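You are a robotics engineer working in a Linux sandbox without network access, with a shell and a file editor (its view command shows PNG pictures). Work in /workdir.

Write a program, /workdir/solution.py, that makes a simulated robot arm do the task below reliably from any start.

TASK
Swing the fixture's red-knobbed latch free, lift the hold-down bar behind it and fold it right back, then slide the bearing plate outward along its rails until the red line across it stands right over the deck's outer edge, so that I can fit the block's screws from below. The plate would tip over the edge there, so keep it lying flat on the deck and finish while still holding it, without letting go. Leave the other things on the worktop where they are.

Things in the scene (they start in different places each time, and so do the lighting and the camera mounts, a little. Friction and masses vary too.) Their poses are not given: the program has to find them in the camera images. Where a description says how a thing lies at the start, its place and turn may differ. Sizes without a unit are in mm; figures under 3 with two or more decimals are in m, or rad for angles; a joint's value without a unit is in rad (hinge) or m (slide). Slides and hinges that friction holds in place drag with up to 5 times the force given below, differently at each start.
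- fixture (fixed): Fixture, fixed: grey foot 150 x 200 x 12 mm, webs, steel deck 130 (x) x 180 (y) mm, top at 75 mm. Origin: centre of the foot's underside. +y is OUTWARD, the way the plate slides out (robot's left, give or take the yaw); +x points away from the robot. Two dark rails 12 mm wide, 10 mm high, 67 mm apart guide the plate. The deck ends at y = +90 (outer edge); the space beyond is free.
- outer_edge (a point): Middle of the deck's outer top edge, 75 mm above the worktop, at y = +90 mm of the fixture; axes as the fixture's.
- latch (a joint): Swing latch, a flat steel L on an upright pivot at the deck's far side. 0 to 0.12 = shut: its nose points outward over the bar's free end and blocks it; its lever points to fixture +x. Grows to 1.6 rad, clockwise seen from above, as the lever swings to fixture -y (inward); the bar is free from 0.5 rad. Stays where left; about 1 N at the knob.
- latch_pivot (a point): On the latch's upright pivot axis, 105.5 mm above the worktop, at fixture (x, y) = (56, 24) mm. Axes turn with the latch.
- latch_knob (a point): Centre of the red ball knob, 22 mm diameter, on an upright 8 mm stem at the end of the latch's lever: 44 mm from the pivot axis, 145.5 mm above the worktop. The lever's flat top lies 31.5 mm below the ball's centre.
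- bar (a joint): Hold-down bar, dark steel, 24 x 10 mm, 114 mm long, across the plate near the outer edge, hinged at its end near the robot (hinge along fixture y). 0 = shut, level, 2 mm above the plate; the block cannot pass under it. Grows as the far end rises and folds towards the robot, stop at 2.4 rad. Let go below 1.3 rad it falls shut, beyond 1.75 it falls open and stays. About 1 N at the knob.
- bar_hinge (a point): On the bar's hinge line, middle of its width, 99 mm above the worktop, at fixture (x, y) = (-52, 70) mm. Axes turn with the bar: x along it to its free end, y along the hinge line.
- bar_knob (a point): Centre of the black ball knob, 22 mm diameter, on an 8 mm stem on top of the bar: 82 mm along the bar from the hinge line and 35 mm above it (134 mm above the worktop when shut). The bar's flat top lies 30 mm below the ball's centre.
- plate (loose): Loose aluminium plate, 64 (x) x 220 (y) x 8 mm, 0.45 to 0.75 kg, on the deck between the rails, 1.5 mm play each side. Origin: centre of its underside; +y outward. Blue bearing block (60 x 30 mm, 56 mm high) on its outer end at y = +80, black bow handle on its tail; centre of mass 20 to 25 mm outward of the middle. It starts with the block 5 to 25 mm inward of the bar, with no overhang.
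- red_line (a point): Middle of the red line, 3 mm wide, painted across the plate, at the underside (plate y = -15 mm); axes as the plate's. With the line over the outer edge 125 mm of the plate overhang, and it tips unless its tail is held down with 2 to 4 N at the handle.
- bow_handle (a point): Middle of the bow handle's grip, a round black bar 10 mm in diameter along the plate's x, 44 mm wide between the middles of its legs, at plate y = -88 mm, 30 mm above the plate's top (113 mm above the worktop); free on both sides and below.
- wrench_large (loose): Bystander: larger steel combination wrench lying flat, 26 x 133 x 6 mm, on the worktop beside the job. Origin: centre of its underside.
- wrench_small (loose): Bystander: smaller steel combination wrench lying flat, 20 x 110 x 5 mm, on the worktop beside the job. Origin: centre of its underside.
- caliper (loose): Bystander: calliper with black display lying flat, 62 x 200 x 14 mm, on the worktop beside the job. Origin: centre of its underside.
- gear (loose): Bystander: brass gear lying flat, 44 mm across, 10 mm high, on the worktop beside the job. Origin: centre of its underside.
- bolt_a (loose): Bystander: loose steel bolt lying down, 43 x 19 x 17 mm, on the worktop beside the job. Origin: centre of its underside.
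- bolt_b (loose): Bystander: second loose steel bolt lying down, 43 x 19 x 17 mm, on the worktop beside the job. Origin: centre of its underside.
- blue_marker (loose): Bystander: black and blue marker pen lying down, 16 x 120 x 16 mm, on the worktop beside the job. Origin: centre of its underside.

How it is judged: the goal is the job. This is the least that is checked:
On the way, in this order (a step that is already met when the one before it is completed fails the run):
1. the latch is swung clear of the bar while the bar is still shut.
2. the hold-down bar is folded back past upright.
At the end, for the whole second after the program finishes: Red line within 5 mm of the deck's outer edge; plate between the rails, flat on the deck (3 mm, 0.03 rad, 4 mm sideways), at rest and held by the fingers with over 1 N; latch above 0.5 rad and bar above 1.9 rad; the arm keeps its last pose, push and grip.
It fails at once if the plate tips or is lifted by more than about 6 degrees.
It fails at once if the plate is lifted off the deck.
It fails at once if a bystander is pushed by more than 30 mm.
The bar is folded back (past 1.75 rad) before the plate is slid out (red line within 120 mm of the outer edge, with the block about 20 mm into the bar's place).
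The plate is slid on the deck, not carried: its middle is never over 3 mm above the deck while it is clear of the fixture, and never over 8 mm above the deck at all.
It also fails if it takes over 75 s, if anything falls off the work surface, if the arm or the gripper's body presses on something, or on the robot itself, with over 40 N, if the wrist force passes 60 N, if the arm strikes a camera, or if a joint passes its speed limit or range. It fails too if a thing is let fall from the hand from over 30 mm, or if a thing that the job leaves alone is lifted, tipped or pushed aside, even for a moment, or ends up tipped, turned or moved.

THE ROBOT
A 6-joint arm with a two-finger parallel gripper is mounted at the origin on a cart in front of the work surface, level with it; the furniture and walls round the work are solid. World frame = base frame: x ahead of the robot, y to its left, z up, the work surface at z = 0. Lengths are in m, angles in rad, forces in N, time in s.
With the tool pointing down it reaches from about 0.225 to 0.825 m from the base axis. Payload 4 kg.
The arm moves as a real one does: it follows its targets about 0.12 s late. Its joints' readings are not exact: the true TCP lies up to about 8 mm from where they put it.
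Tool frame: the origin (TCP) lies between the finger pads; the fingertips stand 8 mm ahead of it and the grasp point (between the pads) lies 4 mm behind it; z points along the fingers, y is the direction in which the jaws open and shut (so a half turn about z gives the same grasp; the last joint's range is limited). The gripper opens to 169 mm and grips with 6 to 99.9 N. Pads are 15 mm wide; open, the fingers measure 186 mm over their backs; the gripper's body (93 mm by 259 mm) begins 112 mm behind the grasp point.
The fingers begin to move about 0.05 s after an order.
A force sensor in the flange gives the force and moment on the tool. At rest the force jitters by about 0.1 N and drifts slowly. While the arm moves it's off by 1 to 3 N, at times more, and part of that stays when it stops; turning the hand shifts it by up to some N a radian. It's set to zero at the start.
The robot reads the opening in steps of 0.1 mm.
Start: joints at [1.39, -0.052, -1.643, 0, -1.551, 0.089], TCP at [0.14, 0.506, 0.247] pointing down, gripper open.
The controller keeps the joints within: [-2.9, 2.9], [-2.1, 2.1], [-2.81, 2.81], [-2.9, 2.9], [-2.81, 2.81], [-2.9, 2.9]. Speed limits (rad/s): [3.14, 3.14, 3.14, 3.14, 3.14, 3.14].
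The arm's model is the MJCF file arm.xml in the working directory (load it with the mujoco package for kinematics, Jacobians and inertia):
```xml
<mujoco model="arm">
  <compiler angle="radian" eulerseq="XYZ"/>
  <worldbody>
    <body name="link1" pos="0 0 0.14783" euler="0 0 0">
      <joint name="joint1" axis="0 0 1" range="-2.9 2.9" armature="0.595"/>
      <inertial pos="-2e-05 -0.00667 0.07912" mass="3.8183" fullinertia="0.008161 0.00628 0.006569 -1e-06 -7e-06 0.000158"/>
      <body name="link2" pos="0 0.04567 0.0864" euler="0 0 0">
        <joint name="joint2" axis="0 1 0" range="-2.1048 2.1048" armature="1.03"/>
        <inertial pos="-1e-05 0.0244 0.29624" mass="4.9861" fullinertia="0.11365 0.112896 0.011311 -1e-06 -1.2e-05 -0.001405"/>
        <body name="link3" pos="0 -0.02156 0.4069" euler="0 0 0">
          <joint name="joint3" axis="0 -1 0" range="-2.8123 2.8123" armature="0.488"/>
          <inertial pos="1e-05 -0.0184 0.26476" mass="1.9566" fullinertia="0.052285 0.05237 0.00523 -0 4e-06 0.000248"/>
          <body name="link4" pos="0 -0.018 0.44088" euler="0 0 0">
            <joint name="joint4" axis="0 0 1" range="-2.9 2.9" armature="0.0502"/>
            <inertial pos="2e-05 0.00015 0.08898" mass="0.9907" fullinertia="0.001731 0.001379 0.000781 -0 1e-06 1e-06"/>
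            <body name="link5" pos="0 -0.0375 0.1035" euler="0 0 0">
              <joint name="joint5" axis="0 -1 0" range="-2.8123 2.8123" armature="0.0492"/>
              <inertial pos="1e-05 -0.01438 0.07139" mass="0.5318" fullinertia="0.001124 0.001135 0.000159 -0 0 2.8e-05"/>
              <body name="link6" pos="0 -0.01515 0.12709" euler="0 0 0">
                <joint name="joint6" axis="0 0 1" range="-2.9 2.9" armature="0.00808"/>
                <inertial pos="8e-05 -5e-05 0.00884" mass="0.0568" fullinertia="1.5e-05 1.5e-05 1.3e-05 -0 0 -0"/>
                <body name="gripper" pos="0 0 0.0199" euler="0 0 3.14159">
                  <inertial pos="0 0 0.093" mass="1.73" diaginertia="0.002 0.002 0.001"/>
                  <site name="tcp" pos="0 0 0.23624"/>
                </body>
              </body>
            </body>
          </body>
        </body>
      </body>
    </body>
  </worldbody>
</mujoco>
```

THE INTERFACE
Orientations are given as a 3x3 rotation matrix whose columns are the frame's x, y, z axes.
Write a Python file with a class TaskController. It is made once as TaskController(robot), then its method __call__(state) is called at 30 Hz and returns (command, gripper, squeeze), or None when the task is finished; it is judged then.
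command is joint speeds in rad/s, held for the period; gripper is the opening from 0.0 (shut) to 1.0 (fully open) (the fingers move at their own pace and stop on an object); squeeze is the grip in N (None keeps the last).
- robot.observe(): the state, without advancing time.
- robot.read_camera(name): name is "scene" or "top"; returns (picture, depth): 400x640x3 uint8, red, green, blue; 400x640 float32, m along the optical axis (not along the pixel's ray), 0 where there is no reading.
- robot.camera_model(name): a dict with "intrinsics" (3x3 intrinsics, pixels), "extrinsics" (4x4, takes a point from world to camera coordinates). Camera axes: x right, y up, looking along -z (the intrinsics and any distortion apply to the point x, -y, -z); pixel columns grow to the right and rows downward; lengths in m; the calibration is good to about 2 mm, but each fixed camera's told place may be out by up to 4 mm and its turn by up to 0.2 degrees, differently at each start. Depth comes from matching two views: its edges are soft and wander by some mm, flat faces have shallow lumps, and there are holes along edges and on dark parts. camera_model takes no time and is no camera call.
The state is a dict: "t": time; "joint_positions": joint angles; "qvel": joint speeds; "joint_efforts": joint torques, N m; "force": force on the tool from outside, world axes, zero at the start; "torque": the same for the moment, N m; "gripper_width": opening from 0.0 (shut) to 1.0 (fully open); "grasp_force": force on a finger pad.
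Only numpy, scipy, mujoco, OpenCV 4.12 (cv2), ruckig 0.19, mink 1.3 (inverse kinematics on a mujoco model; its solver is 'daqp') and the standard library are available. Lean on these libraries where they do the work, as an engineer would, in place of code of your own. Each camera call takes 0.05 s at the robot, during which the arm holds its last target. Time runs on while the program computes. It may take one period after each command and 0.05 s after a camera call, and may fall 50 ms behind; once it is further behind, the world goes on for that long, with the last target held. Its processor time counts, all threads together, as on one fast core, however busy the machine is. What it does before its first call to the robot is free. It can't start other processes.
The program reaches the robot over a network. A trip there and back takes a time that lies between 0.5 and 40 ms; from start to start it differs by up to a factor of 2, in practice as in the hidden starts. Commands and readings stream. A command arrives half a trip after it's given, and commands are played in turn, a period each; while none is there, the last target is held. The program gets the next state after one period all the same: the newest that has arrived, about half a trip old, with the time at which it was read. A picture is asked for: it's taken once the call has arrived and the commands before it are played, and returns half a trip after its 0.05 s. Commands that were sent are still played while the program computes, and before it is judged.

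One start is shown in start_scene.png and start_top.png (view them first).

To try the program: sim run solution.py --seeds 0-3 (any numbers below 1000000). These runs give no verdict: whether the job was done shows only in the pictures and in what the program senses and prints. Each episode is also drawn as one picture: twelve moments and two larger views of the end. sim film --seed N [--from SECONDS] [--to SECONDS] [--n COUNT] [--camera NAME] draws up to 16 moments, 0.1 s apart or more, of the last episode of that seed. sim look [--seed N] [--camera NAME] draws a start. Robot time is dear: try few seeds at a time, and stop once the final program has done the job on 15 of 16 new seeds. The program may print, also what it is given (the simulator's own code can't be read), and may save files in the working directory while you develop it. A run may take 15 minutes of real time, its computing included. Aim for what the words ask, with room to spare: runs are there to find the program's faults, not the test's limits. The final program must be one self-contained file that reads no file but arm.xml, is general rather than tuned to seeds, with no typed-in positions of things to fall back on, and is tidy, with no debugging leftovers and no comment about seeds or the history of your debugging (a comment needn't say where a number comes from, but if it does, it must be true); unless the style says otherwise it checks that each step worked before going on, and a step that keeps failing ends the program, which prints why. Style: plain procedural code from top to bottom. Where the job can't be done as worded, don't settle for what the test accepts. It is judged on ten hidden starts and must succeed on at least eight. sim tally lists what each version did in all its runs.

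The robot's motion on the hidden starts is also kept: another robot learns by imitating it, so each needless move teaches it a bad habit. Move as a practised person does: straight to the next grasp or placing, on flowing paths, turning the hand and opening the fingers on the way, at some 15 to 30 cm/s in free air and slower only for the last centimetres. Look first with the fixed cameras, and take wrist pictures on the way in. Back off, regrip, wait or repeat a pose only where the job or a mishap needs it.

View /workdir/start_scene.png

View /workdir/start_top.png

```bash
cd /workdir; ls -la; cat arm.xml; sim --help; sim run --help; sim look --help; sim film --help; nproc; python -V; pip list 2>/dev/null
```

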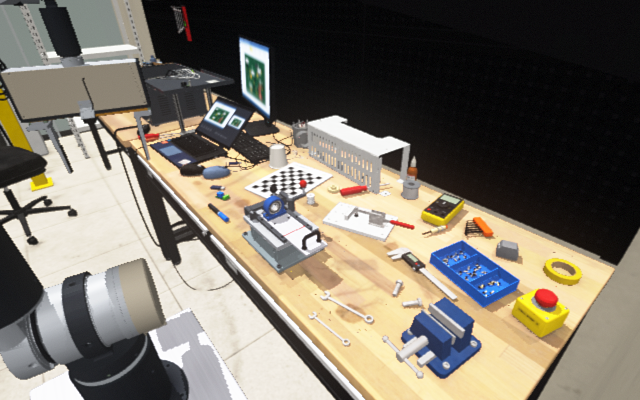

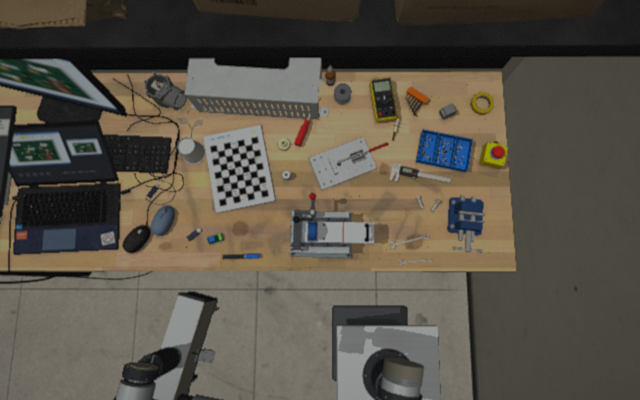

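```text
total 760
drwxr-xr-x  3 agent agent   4096 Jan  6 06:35 .
drwxr-xr-x 23 root  root    4096 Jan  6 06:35 ..
-rw-r--r--  1 agent agent   2086 Jan  1  1970 arm.xml
drwxr-xr-x  2 agent agent   4096 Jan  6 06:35 pics
-rw-r--r--  1 agent agent 416749 Jan  1  1970 start_scene.png
-rw-r--r--  1 agent agent 340598 Jan  1  1970 start_top.png
<mujoco model="arm">
  <compiler angle="radian" eulerseq="XYZ"/>
  <worldbody>
    <body name="link1" pos="0 0 0.14783" euler="0 0 0">
      <joint name="joint1" axis="0 0 1" range="-2.9 2.9" armature="0.595"/>
      <inertial pos="-2e-05 -0.00667 0.07912" mass="3.8183" fullinertia="0.008161 0.00628 0.006569 -1e-06 -7e-06 0.000158"/>
      <body name="link2" pos="0 0.04567 0.0864" euler="0 0 0">
        <joint name="joint2" axis="0 1 0" range="-2.1048 2.1048" armature="1.03"/>
        <inertial pos="-1e-05 0.0244 0.29624" mass="4.9861" fullinertia="0.11365 0.112896 0.011311 -1e-06 -1.2e-05 -0.001405"/>
        <body name="link3" pos="0 -0.02156 0.4069" euler="0 0 0">
          <joint name="joint3" axis="0 -1 0" range="-2.8123 2.8123" armature="0.488"/>
          <inertial pos="1e-05 -0.0184 0.26476" mass="1.9566" fullinertia="0.052285 0.05237 0.00523 -0 4e-06 0.000248"/>
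          <body name="link4" pos="0 -0.018 0.44088" euler="0 0 0">
            <joint name="joint4" axis="0 0 1" range="-2.9 2.9" armature="0.0502"/>
            <inertial pos="2e-05 0.00015 0.08898" mass="0.9907" fullinertia="0.001731 0.001379 0.000781 -0 1e-06 1e-06"/>
            <body name="link5" pos="0 -0.0375 0.1035" euler="0 0 0">
              <joint name="joint5" axis="0 -1 0" range="-2.8123 2.8123" armature="0.0492"/>
              <inertial pos="1e-05 -0.01438 0.07139" mass="0.5318" fullinertia="0.001124 0.001135 0.000159 -0 0 2.8e-05"/>
              <body name="link6" pos="0 -0.01515 0.12709" euler="0 0 0">
                <joint name="joint6" axis="0 0 1" range="-2.9 2.9" armature="0.00808"/>
                <inertial pos="8e-05 -5e-05 0.00884" mass="0.0568" fullinertia="1.5e-05 1.5e-05 1.3e-05 -0 0 -0"/>
                <body name="gripper" pos="0 0 0.0199" euler="0 0 3.14159">
                  <inertial pos="0 0 0.093" mass="1.73" diaginertia="0.002 0.002 0.001"/>
                  <site name="tcp" pos="0 0 0.23624"/>
                </body>
              </body>
            </body>
          </body>
        </body>
      </body>
    </body>
  </worldbody>
</mujoco>usage: sim [-h] {run,look,film,tally} ...

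positional arguments:
  {run,look,film,tally}

options:
  -h, --help            show this help message and exit
usage: sim run [-h] [--seeds SEEDS] [--film] program

positional arguments:
  program

options:
  -h, --help     show this help message and exit
  --seeds SEEDS
  --film
usage: sim look [-h] [--seed SEED] [--camera CAMERA]

options:
  -h, --help       show this help message and exit
  --seed SEED
  --camera CAMERA
usage: sim film [-h] [--seed SEED] [--from START] [--to STOP] [--n N]
                [--camera CAMERA]

options:
  -h, --help       show this help message and exit
  --seed SEED
  --from START
  --to STOP
  --n N
  --camera CAMERA
4
Python 3.13.15
```

```bash
cd /workdir; mkdir -p dev data; cat > dev/cap.py <<'E'
import numpy as np, pickle, time, os
class TaskController:
    def __init__(s, robot):
        s.r=robot
    def __call__(s, st):
        d={'state':st}
        for n in ('scene','top'):
            d[n]=[s.r.read_camera(n) for _ in range(2)]
            d[n+'_m']=s.r.camera_model(n)
        k=len(os.listdir('/workdir/data'))
        pickle.dump(d,open('/workdir/data/c%d_%d.pkl'%(k,os.getpid()),'wb'))
        print(st, d['scene_m'], d['top_m'], s.r.observe()['t'])
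        return None
E
sim run dev/cap.py --seeds 0-5; ls data pics
```

```text
seed 0: ran (1.5 s)
  peaks (forces smoothed over 0.04 s; joint_speed as a share of its limit): {'wrist_N': 0.02, 'joint_speed': 0.0}
  printed:
    {'t': 0.0, 'joint_positions': array([ 1.38968747, -0.05252911, -1.64532486,  0.00353714, -1.54921248,
            0.08873295]), 'qvel': array([ 0.00223804, -0.00100537, -0.00363037, -0.00123917, -0.00123208,
            0.00014814]), 'joint_efforts': array([ 1.66662333e+00, -2.45787736e+01,  2.21736311e+01, -1.34148438e+00,
           -1.26828873e-02,  9.98668154e-02]), 'force': array([0., 0., 0.]), 'torque': array([-8.01815352e-05, -1.12817982e-03,  6.82447703e-04]), 'grasp_force': 0.0, 'gripper_width': 1.0002661462029807} {'intrinsics': array([[340.46306621,   0.        , 318.19651938],
           [  0.        , 340.46306621, 201.36579216],
           [  0.        ,   0.        ,   1.        ]]), 'extrinsics': array([[ 0.78092034, -0.62405544, -0.0267997 , -0.31415014],
           [ 0.34490262,  0.395033  ,  0.8514641 , -0.33186458],
           [-0.52077404, -0.67416892,  0.52372766, -0.59146493],
           [ 0.        ,  0.        ,  0.        ,  1.        ]])} {'intrinsics': array([[434.56655283,   0.        , 329.42854909],
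           [  0.        , 434.56655283, 199.73179617],
           [  0.        ,   0.        ,   1.        ]]), 'extrinsics': array([[ 0.00400363, -0.99998878,  0.00253267,  0.17619807],
           [ 0.98215968,  0.00440839,  0.18799717, -0.56201119],
           [-0.18800623,  0.00173482,  0.9821663 , -1.31811958],
           [ 0.        ,  0.        ,  0.        ,  1.        ]])} 0.2
seed 1: ran (1.5 s)
  peaks (forces smoothed over 0.04 s; joint_speed as a share of its limit): {'wrist_N': 0.02, 'joint_speed': 0.0}
  printed:
    {'t': 0.0, 'joint_positions': array([ 1.38969452, -0.05252264, -1.6453347 ,  0.00353012, -1.54921049,
            0.08875161]), 'qvel': array([ 0.00026588,  0.00038487, -0.00320974, -0.00017093,  0.00425584,
            0.00263656]), 'joint_efforts': array([ 1.66991253e+00, -2.45986634e+01,  2.21811382e+01, -1.33923183e+00,
            4.07816712e-03,  1.07924467e-01]), 'force': array([0., 0., 0.]), 'torque': array([0.01307625, 0.00871699, 0.00492727]), 'grasp_force': 0.0, 'gripper_width': 1.0002661462029807} {'intrinsics': array([[340.46306621,   0.        , 318.19651938],
           [  0.        , 340.46306621, 201.36579216],
           [  0.        ,   0.        ,   1.        ]]), 'extrinsics': array([[ 0.78108947, -0.62441374, -0.00259164, -0.32928897],
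           [ 0.32758162,  0.40623675,  0.85303106, -0.34284371],
           [-0.53159149, -0.66714255,  0.52185371, -0.56893303],
           [ 0.        ,  0.        ,  0.        ,  1.        ]])} {'intrinsics': array([[434.56655283,   0.        , 329.42854909],
           [  0.        , 434.56655283, 199.73179617],
           [  0.        ,   0.        ,   1.        ]]), 'extrinsics': array([[-0.01913902, -0.99980488,  0.00488805,  0.16850454],
           [ 0.98632806, -0.01808022,  0.16379882, -0.52728483],
           [-0.16367849,  0.00795617,  0.98648165, -1.32935281],
           [ 0.        ,  0.        ,  0.        ,  1.        ]])} 0.2
seed 2: ran (1.5 s)
  peaks (forces smoothed over 0.04 s; joint_speed as a share of its limit): {'wrist_N': 0.02, 'joint_speed': 0.0}
  printed:
    {'t': 0.0, 'joint_positions': array([ 1.38970402, -0.0525224 , -1.64533016,  0.00353648, -1.54921816,
            0.08875728]), 'qvel': array([-8.97647253e-05, -1.39572198e-03,  1.03918398e-03,  9.76744635e-04,
            2.87395654e-03, -1.94888274e-03]), 'joint_efforts': array([ 1.66667781e+00, -2.46120335e+01,  2.21730383e+01, -1.34178675e+00,
           -1.13065799e-02,  8.28737406e-02]), 'force': array([0., 0., 0.]), 'torque': array([-0.00020074,  0.00189969,  0.00143255]), 'grasp_force': 0.0, 'gripper_width': 1.0002661462029807} {'intrinsics': array([[340.46306621,   0.        , 318.19651938],
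           [  0.        , 340.46306621, 201.36579216],
           [  0.        ,   0.        ,   1.        ]]), 'extrinsics': array([[ 0.785693  , -0.61860116,  0.0043724 , -0.328137  ],
           [ 0.32584855,  0.41985163,  0.84708166, -0.3236551 ],
           [-0.52584145, -0.66412139,  0.53144478, -0.60005527],
           [ 0.        ,  0.        ,  0.        ,  1.        ]])} {'intrinsics': array([[434.56655283,   0.        , 329.42854909],
           [  0.        , 434.56655283, 199.73179617],
           [  0.        ,   0.        ,   1.        ]]), 'extrinsics': array([[-0.02867946, -0.99955955, -0.00762828,  0.18205797],
           [ 0.9828166 , -0.02958953,  0.18219766, -0.53979391],
           [-0.18234313, -0.00227187,  0.98323233, -1.3463996 ],
           [ 0.        ,  0.        ,  0.        ,  1.        ]])} 0.2
seed 3: ran (1.5 s)
  peaks (forces smoothed over 0.04 s; joint_speed as a share of its limit): {'wrist_N': 0.02, 'joint_speed': 0.0}
  printed:
    {'t': 0.0, 'joint_positions': array([ 1.38969718, -0.05252367, -1.64533721,  0.00353568, -1.54920099,
            0.0887479 ]), 'qvel': array([-0.00055943,  0.00130707, -0.00046229,  0.00154445,  0.0005825 ,
           -0.00127915]), 'joint_efforts': array([ 1.65398282e+00, -2.46344967e+01,  2.21696212e+01, -1.32476991e+00,
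           -4.14903093e-03,  9.16245043e-02]), 'force': array([0., 0., 0.]), 'torque': array([-0.0102942 ,  0.00161236,  0.00784753]), 'grasp_force': 0.0, 'gripper_width': 1.0002661462029807} {'intrinsics': array([[340.46306621,   0.        , 318.19651938],
           [  0.        , 340.46306621, 201.36579216],
           [  0.        ,   0.        ,   1.        ]]), 'extrinsics': array([[ 0.80504424, -0.59277932,  0.02272564, -0.32855558],
           [ 0.29337944,  0.43114556,  0.85325378, -0.33148149],
           [-0.51558925, -0.6802398 ,  0.52100052, -0.59176149],
           [ 0.        ,  0.        ,  0.        ,  1.        ]])} {'intrinsics': array([[434.56655283,   0.        , 329.42854909],
           [  0.        , 434.56655283, 199.73179617],
           [  0.        ,   0.        ,   1.        ]]), 'extrinsics': array([[-0.01240609, -0.99990482, -0.00603607,  0.17473792],
           [ 0.98523635, -0.01325447,  0.17068586, -0.54123633],
           [-0.17074962, -0.00382941,  0.98530701, -1.34522975],
           [ 0.        ,  0.        ,  0.        ,  1.        ]])} 0.2
seed 4: ran (1.5 s)
  peaks (forces smoothed over 0.04 s; joint_speed as a share of its limit): {'wrist_N': 0.02, 'joint_speed': 0.0}
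  printed:
    {'t': 0.0, 'joint_positions': array([ 1.38969619, -0.05252234, -1.64533215,  0.00354134, -1.54920901,
            0.08874742]), 'qvel': array([ 0.00050023,  0.00055746, -0.00158558, -0.00132524, -0.0001704 ,
            0.00082653]), 'joint_efforts': array([  1.6640326 , -24.62380217,  22.16955325,  -1.33577176,
            -0.02487138,   0.08549947]), 'force': array([0., 0., 0.]), 'torque': array([ 0.00182611, -0.00341544,  0.01598256]), 'grasp_force': 0.0, 'gripper_width': 1.0002661462029807} {'intrinsics': array([[340.46306621,   0.        , 318.19651938],
           [  0.        , 340.46306621, 201.36579216],
           [  0.        ,   0.        ,   1.        ]]), 'extrinsics': array([[ 0.78071954, -0.62486862,  0.00402633, -0.32870306],
           [ 0.34171793,  0.43232396,  0.83446081, -0.33780076],
           [-0.52316906, -0.65010399,  0.55105257, -0.59007665],
           [ 0.        ,  0.        ,  0.        ,  1.        ]])} {'intrinsics': array([[434.56655283,   0.        , 329.42854909],
           [  0.        , 434.56655283, 199.73179617],
           [  0.        ,   0.        ,   1.        ]]), 'extrinsics': array([[-0.03117044, -0.99950847,  0.00334905,  0.17284414],
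           [ 0.9813552 , -0.02996818,  0.18985225, -0.56145592],
           [-0.18965856,  0.00920438,  0.98180696, -1.31225816],
           [ 0.        ,  0.        ,  0.        ,  1.        ]])} 0.2
seed 5: ran (1.5 s)
  peaks (forces smoothed over 0.04 s; joint_speed as a share of its limit): {'wrist_N': 0.02, 'joint_speed': 0.0}
  printed:
    {'t': 0.0, 'joint_positions': array([ 1.38969771, -0.05252983, -1.64533399,  0.00352492, -1.54920767,
            0.08873855]), 'qvel': array([ 0.00158687,  0.00289198, -0.00216478, -0.00259766,  0.00202486,
            0.0001033 ]), 'joint_efforts': array([  1.66553292, -24.65160168,  22.15436091,  -1.32878076,
            -0.02894236,   0.10086124]), 'force': array([0., 0., 0.]), 'torque': array([-0.01538147, -0.00540983, -0.00131225]), 'grasp_force': 0.0, 'gripper_width': 1.0002661462029807} {'intrinsics': array([[340.46306621,   0.        , 318.19651938],
           [  0.        , 340.46306621, 201.36579216],
           [  0.        ,   0.        ,   1.        ]]), 'extrinsics': array([[ 0.76835226, -0.63991374, -0.01205026, -0.31711972],
           [ 0.32885881,  0.37857257,  0.865179  , -0.3604399 ],
           [-0.54907803, -0.66872507,  0.50131836, -0.55452504],
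           [ 0.        ,  0.        ,  0.        ,  1.        ]])} {'intrinsics': array([[434.56655283,   0.        , 329.42854909],
           [  0.        , 434.56655283, 199.73179617],
           [  0.        ,   0.        ,   1.        ]]), 'extrinsics': array([[-1.82526102e-02, -9.99833290e-01,  4.83845495e-04,
             1.72975971e-01],
           [ 9.80710940e-01, -1.78093226e-02,  1.94650663e-01,
            -5.50004893e-01],
           [-1.94609596e-01,  4.02739524e-03,  9.80872512e-01,
            -1.34252355e+00],
           [ 0.00000000e+00,  0.00000000e+00,  0.00000000e+00,
             1.00000000e+00]])} 0.2
6 run
data:
c0_897.pkl
c1_895.pkl
c2_896.pkl
c3_894.pkl
c4_932.pkl
c5_935.pkl

pics:
```

```bash
cd /workdir; cat > dev/v.py <<'E'
import pickle,glob,numpy as np,cv2
fs=sorted(glob.glob('data/c*.pkl'))
def proj(m,P):
    c=m['extrinsics']@np.r_[P,1]; u=m['intrinsics']@np.array([c[0],-c[1],-c[2]]); return u[:2]/u[2]
for n in('top','scene'):
    rows=[]
    for f in fs:
        d=pickle.load(open(f,'rb')); im,dep=d[n][0]
        u=proj(d[n+'_m'],[.41,.17,.08]).astype(int)
        c=im[u[1]-55:u[1]+55,u[0]-70:u[0]+70]
        rows.append(cv2.resize(c[...,::-1],None,fx=5,fy=5,interpolation=cv2.INTER_CUBIC))
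    cv2.imwrite(f'pics/{n}_c.png',np.vstack([np.hstack(rows[i:i+2]) for i in(0,2,4)]))
E
python dev/v.py
```

View /workdir/pics/top_c.png

View /workdir/pics/scene_c.png

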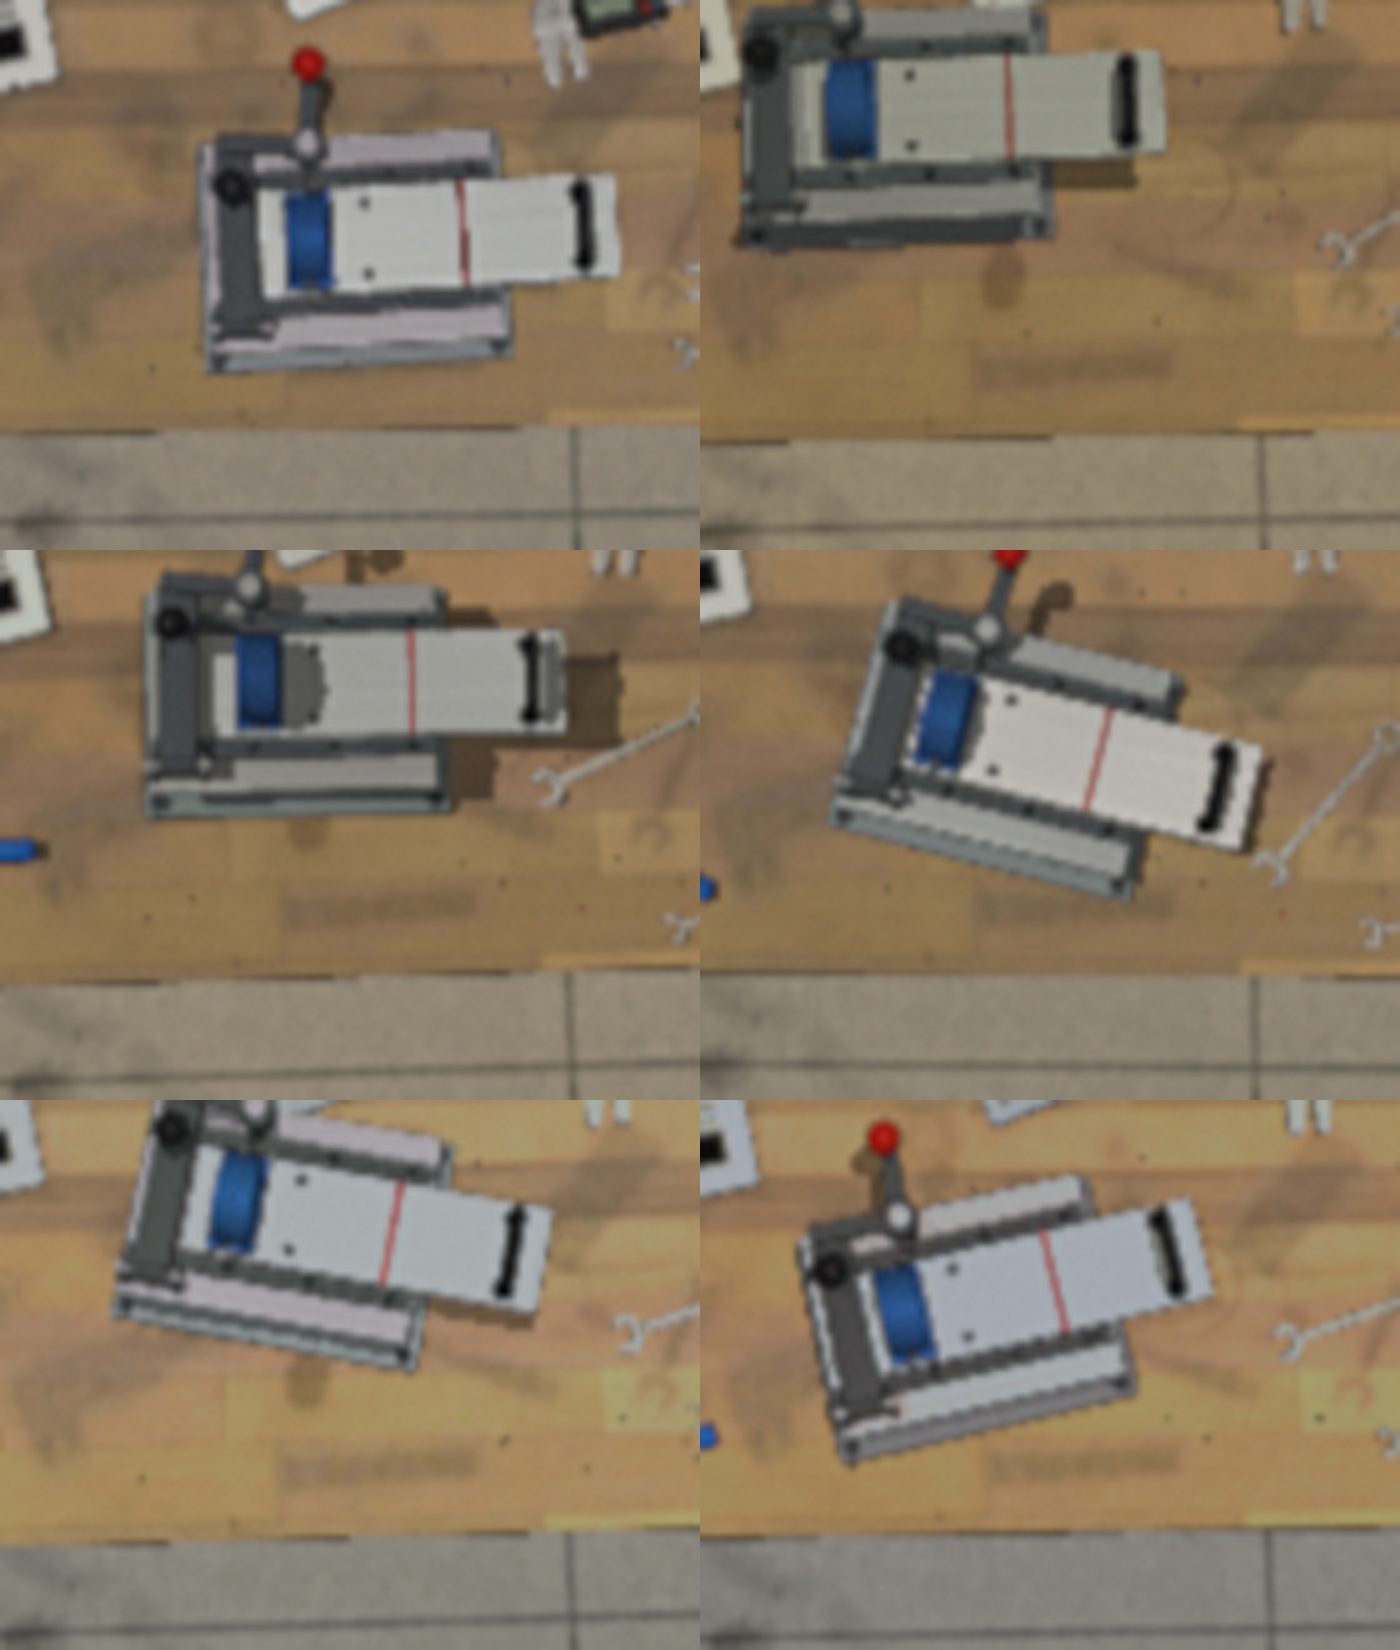

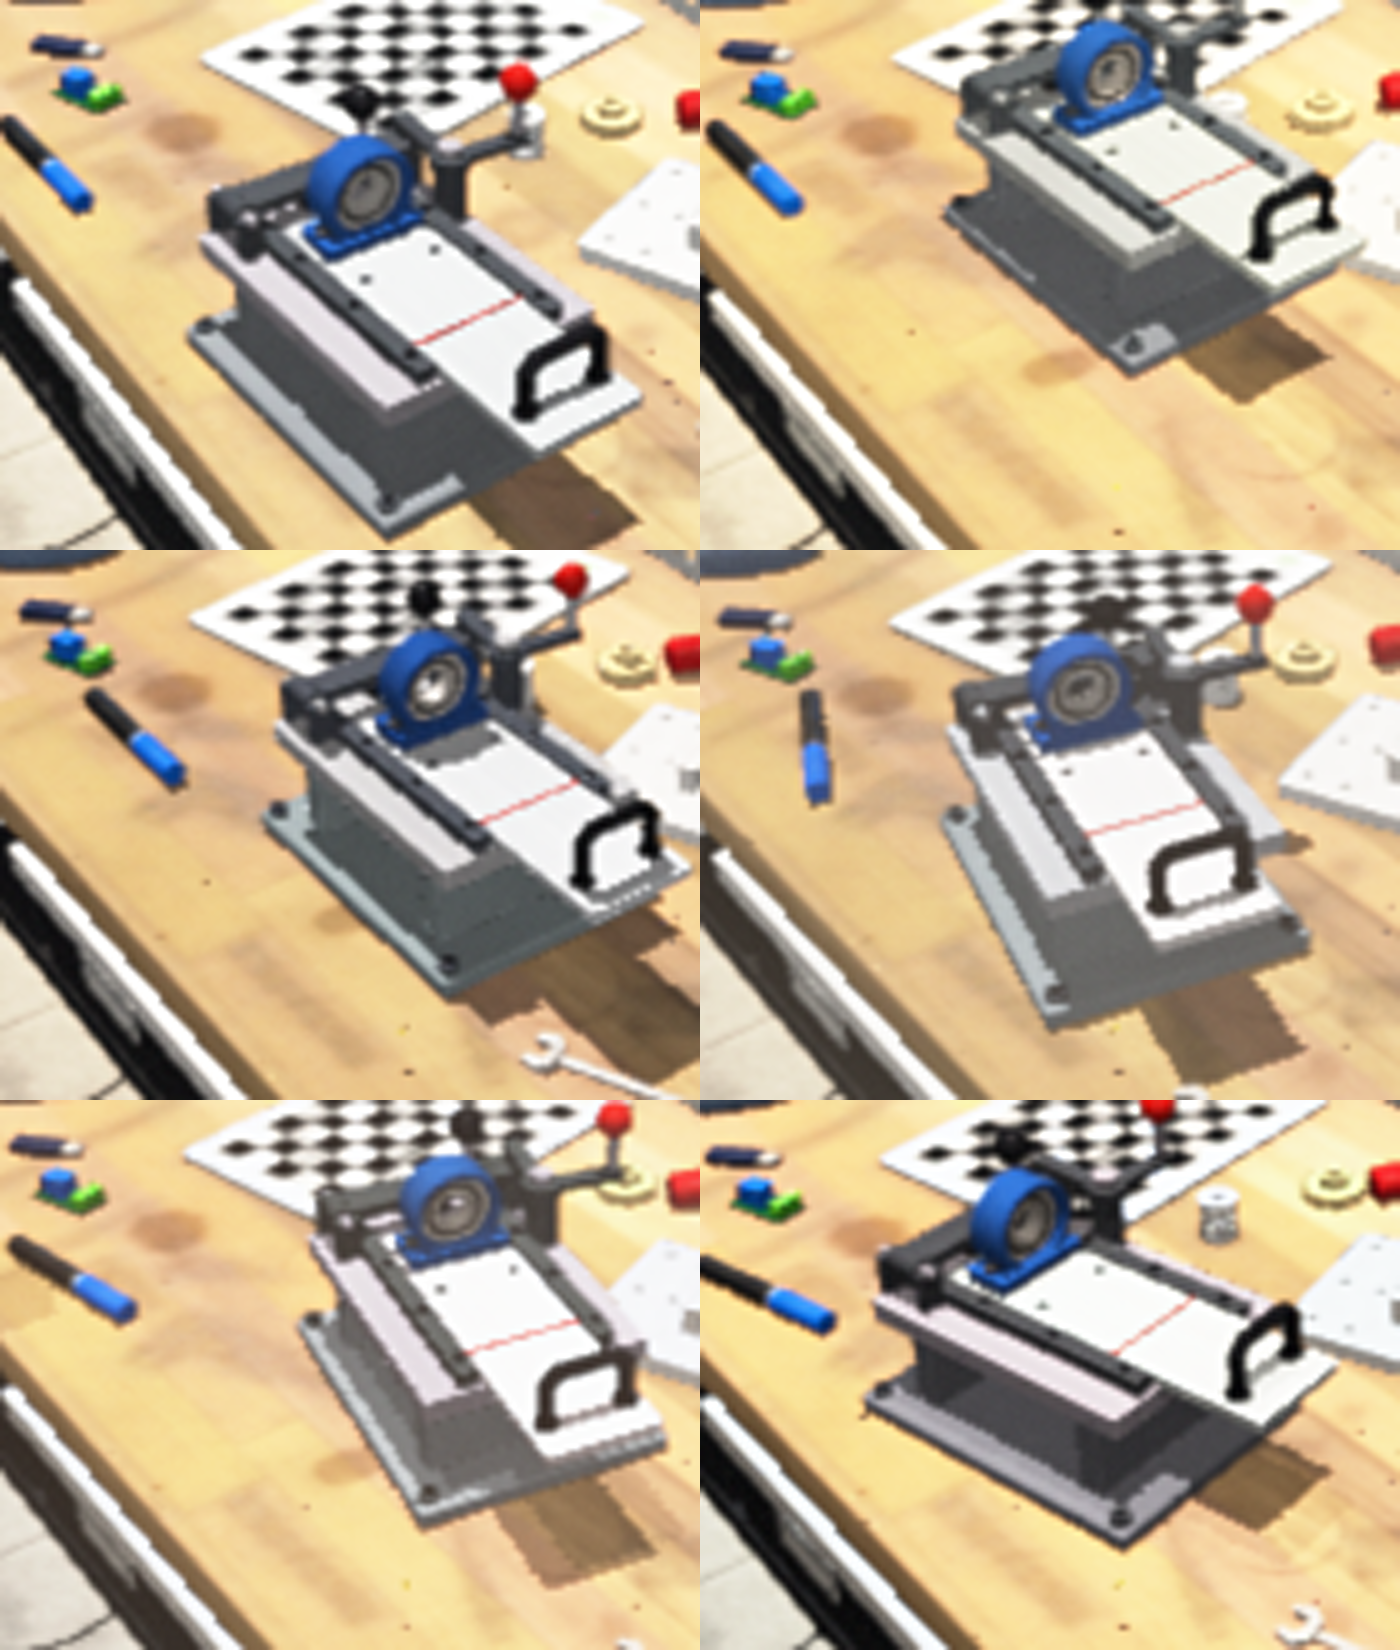

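```bash
cd /workdir; cat > dev/v2.py <<'E'
import pickle,glob,numpy as np,cv2
fs=sorted(glob.glob('data/c*.pkl'))
def proj(m,P):
    c=m['extrinsics']@np.r_[P,1]; u=m['intrinsics']@np.array([c[0],-c[1],-c[2]]); return u[:2]/u[2]
def cloud(m,dep):
    K=m['intrinsics'];v,u=np.indices(dep.shape)
    c=np.stack([(u-K[0,2])/K[0,0]*dep,-(v-K[1,2])/K[1,1]*dep,-dep],-1)
    T=np.linalg.inv(m['extrinsics']); return c@T[:3,:3].T+T[:3,3]
rows=[]
for f in fs[:3]:
  for n in('top','scene'):
        d=pickle.load(open(f,'rb')); im,dep=d[n][0]
        print(n,np.linalg.inv(d[n+'_m']['extrinsics'])[:3,3], np.std(im.astype(float)-d[n][1][0]), np.median(np.abs(dep-d[n][1][1])))
        P=cloud(d[n+'_m'],dep)
        u=proj(d[n+'_m'],[.44,.17,.08]).astype(int)
        z=cv2.applyColorMap(np.clip((P[...,2]+.01)/.17*255,0,255).astype(np.uint8),cv2.COLORMAP_TURBO); z[dep==0]=0
        c=z[u[1]-55:u[1]+55,u[0]-70:u[0]+70]
        rows.append(cv2.resize(c,None,fx=5,fy=5,interpolation=cv2.INTER_NEAREST))
cv2.imwrite(f'pics/dep.png',np.vstack([np.hstack(rows[i:i+2]) for i in(0,2,4)]))
E
python dev/v2.py; sim look --seed 0 --camera foo; sim look --seed 0; sim film --seed 0 --n 2; ls pics
```

View /workdir/pics/dep.png

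```text
top [0.30571605 0.16239606 1.41890042] 1.5100599022571524 0.0036126375
scene [ 0.05664577 -0.4543839   0.59861251] 1.7457344103509245 0.0027760565
top [0.30571439 0.16951479 1.39692713] 1.5513113025696028 0.0036403537
scene [ 0.06707349 -0.44589628  0.58850275] 1.6975737046563293 0.0027513504
top [0.29023302 0.16294669 1.4235616 ] 1.5174651214630175 0.0037291944
scene [ 0.04774355 -0.46560835  0.59449329] 1.7777332349108985 0.0027065277
picture: /workdir/pics/look_2.png
picture: /workdir/pics/part_0_0.png
dep.png
look_2.png
part_0_0.png
scene_c.png
top_c.png
refused: cameras: scene, top
```

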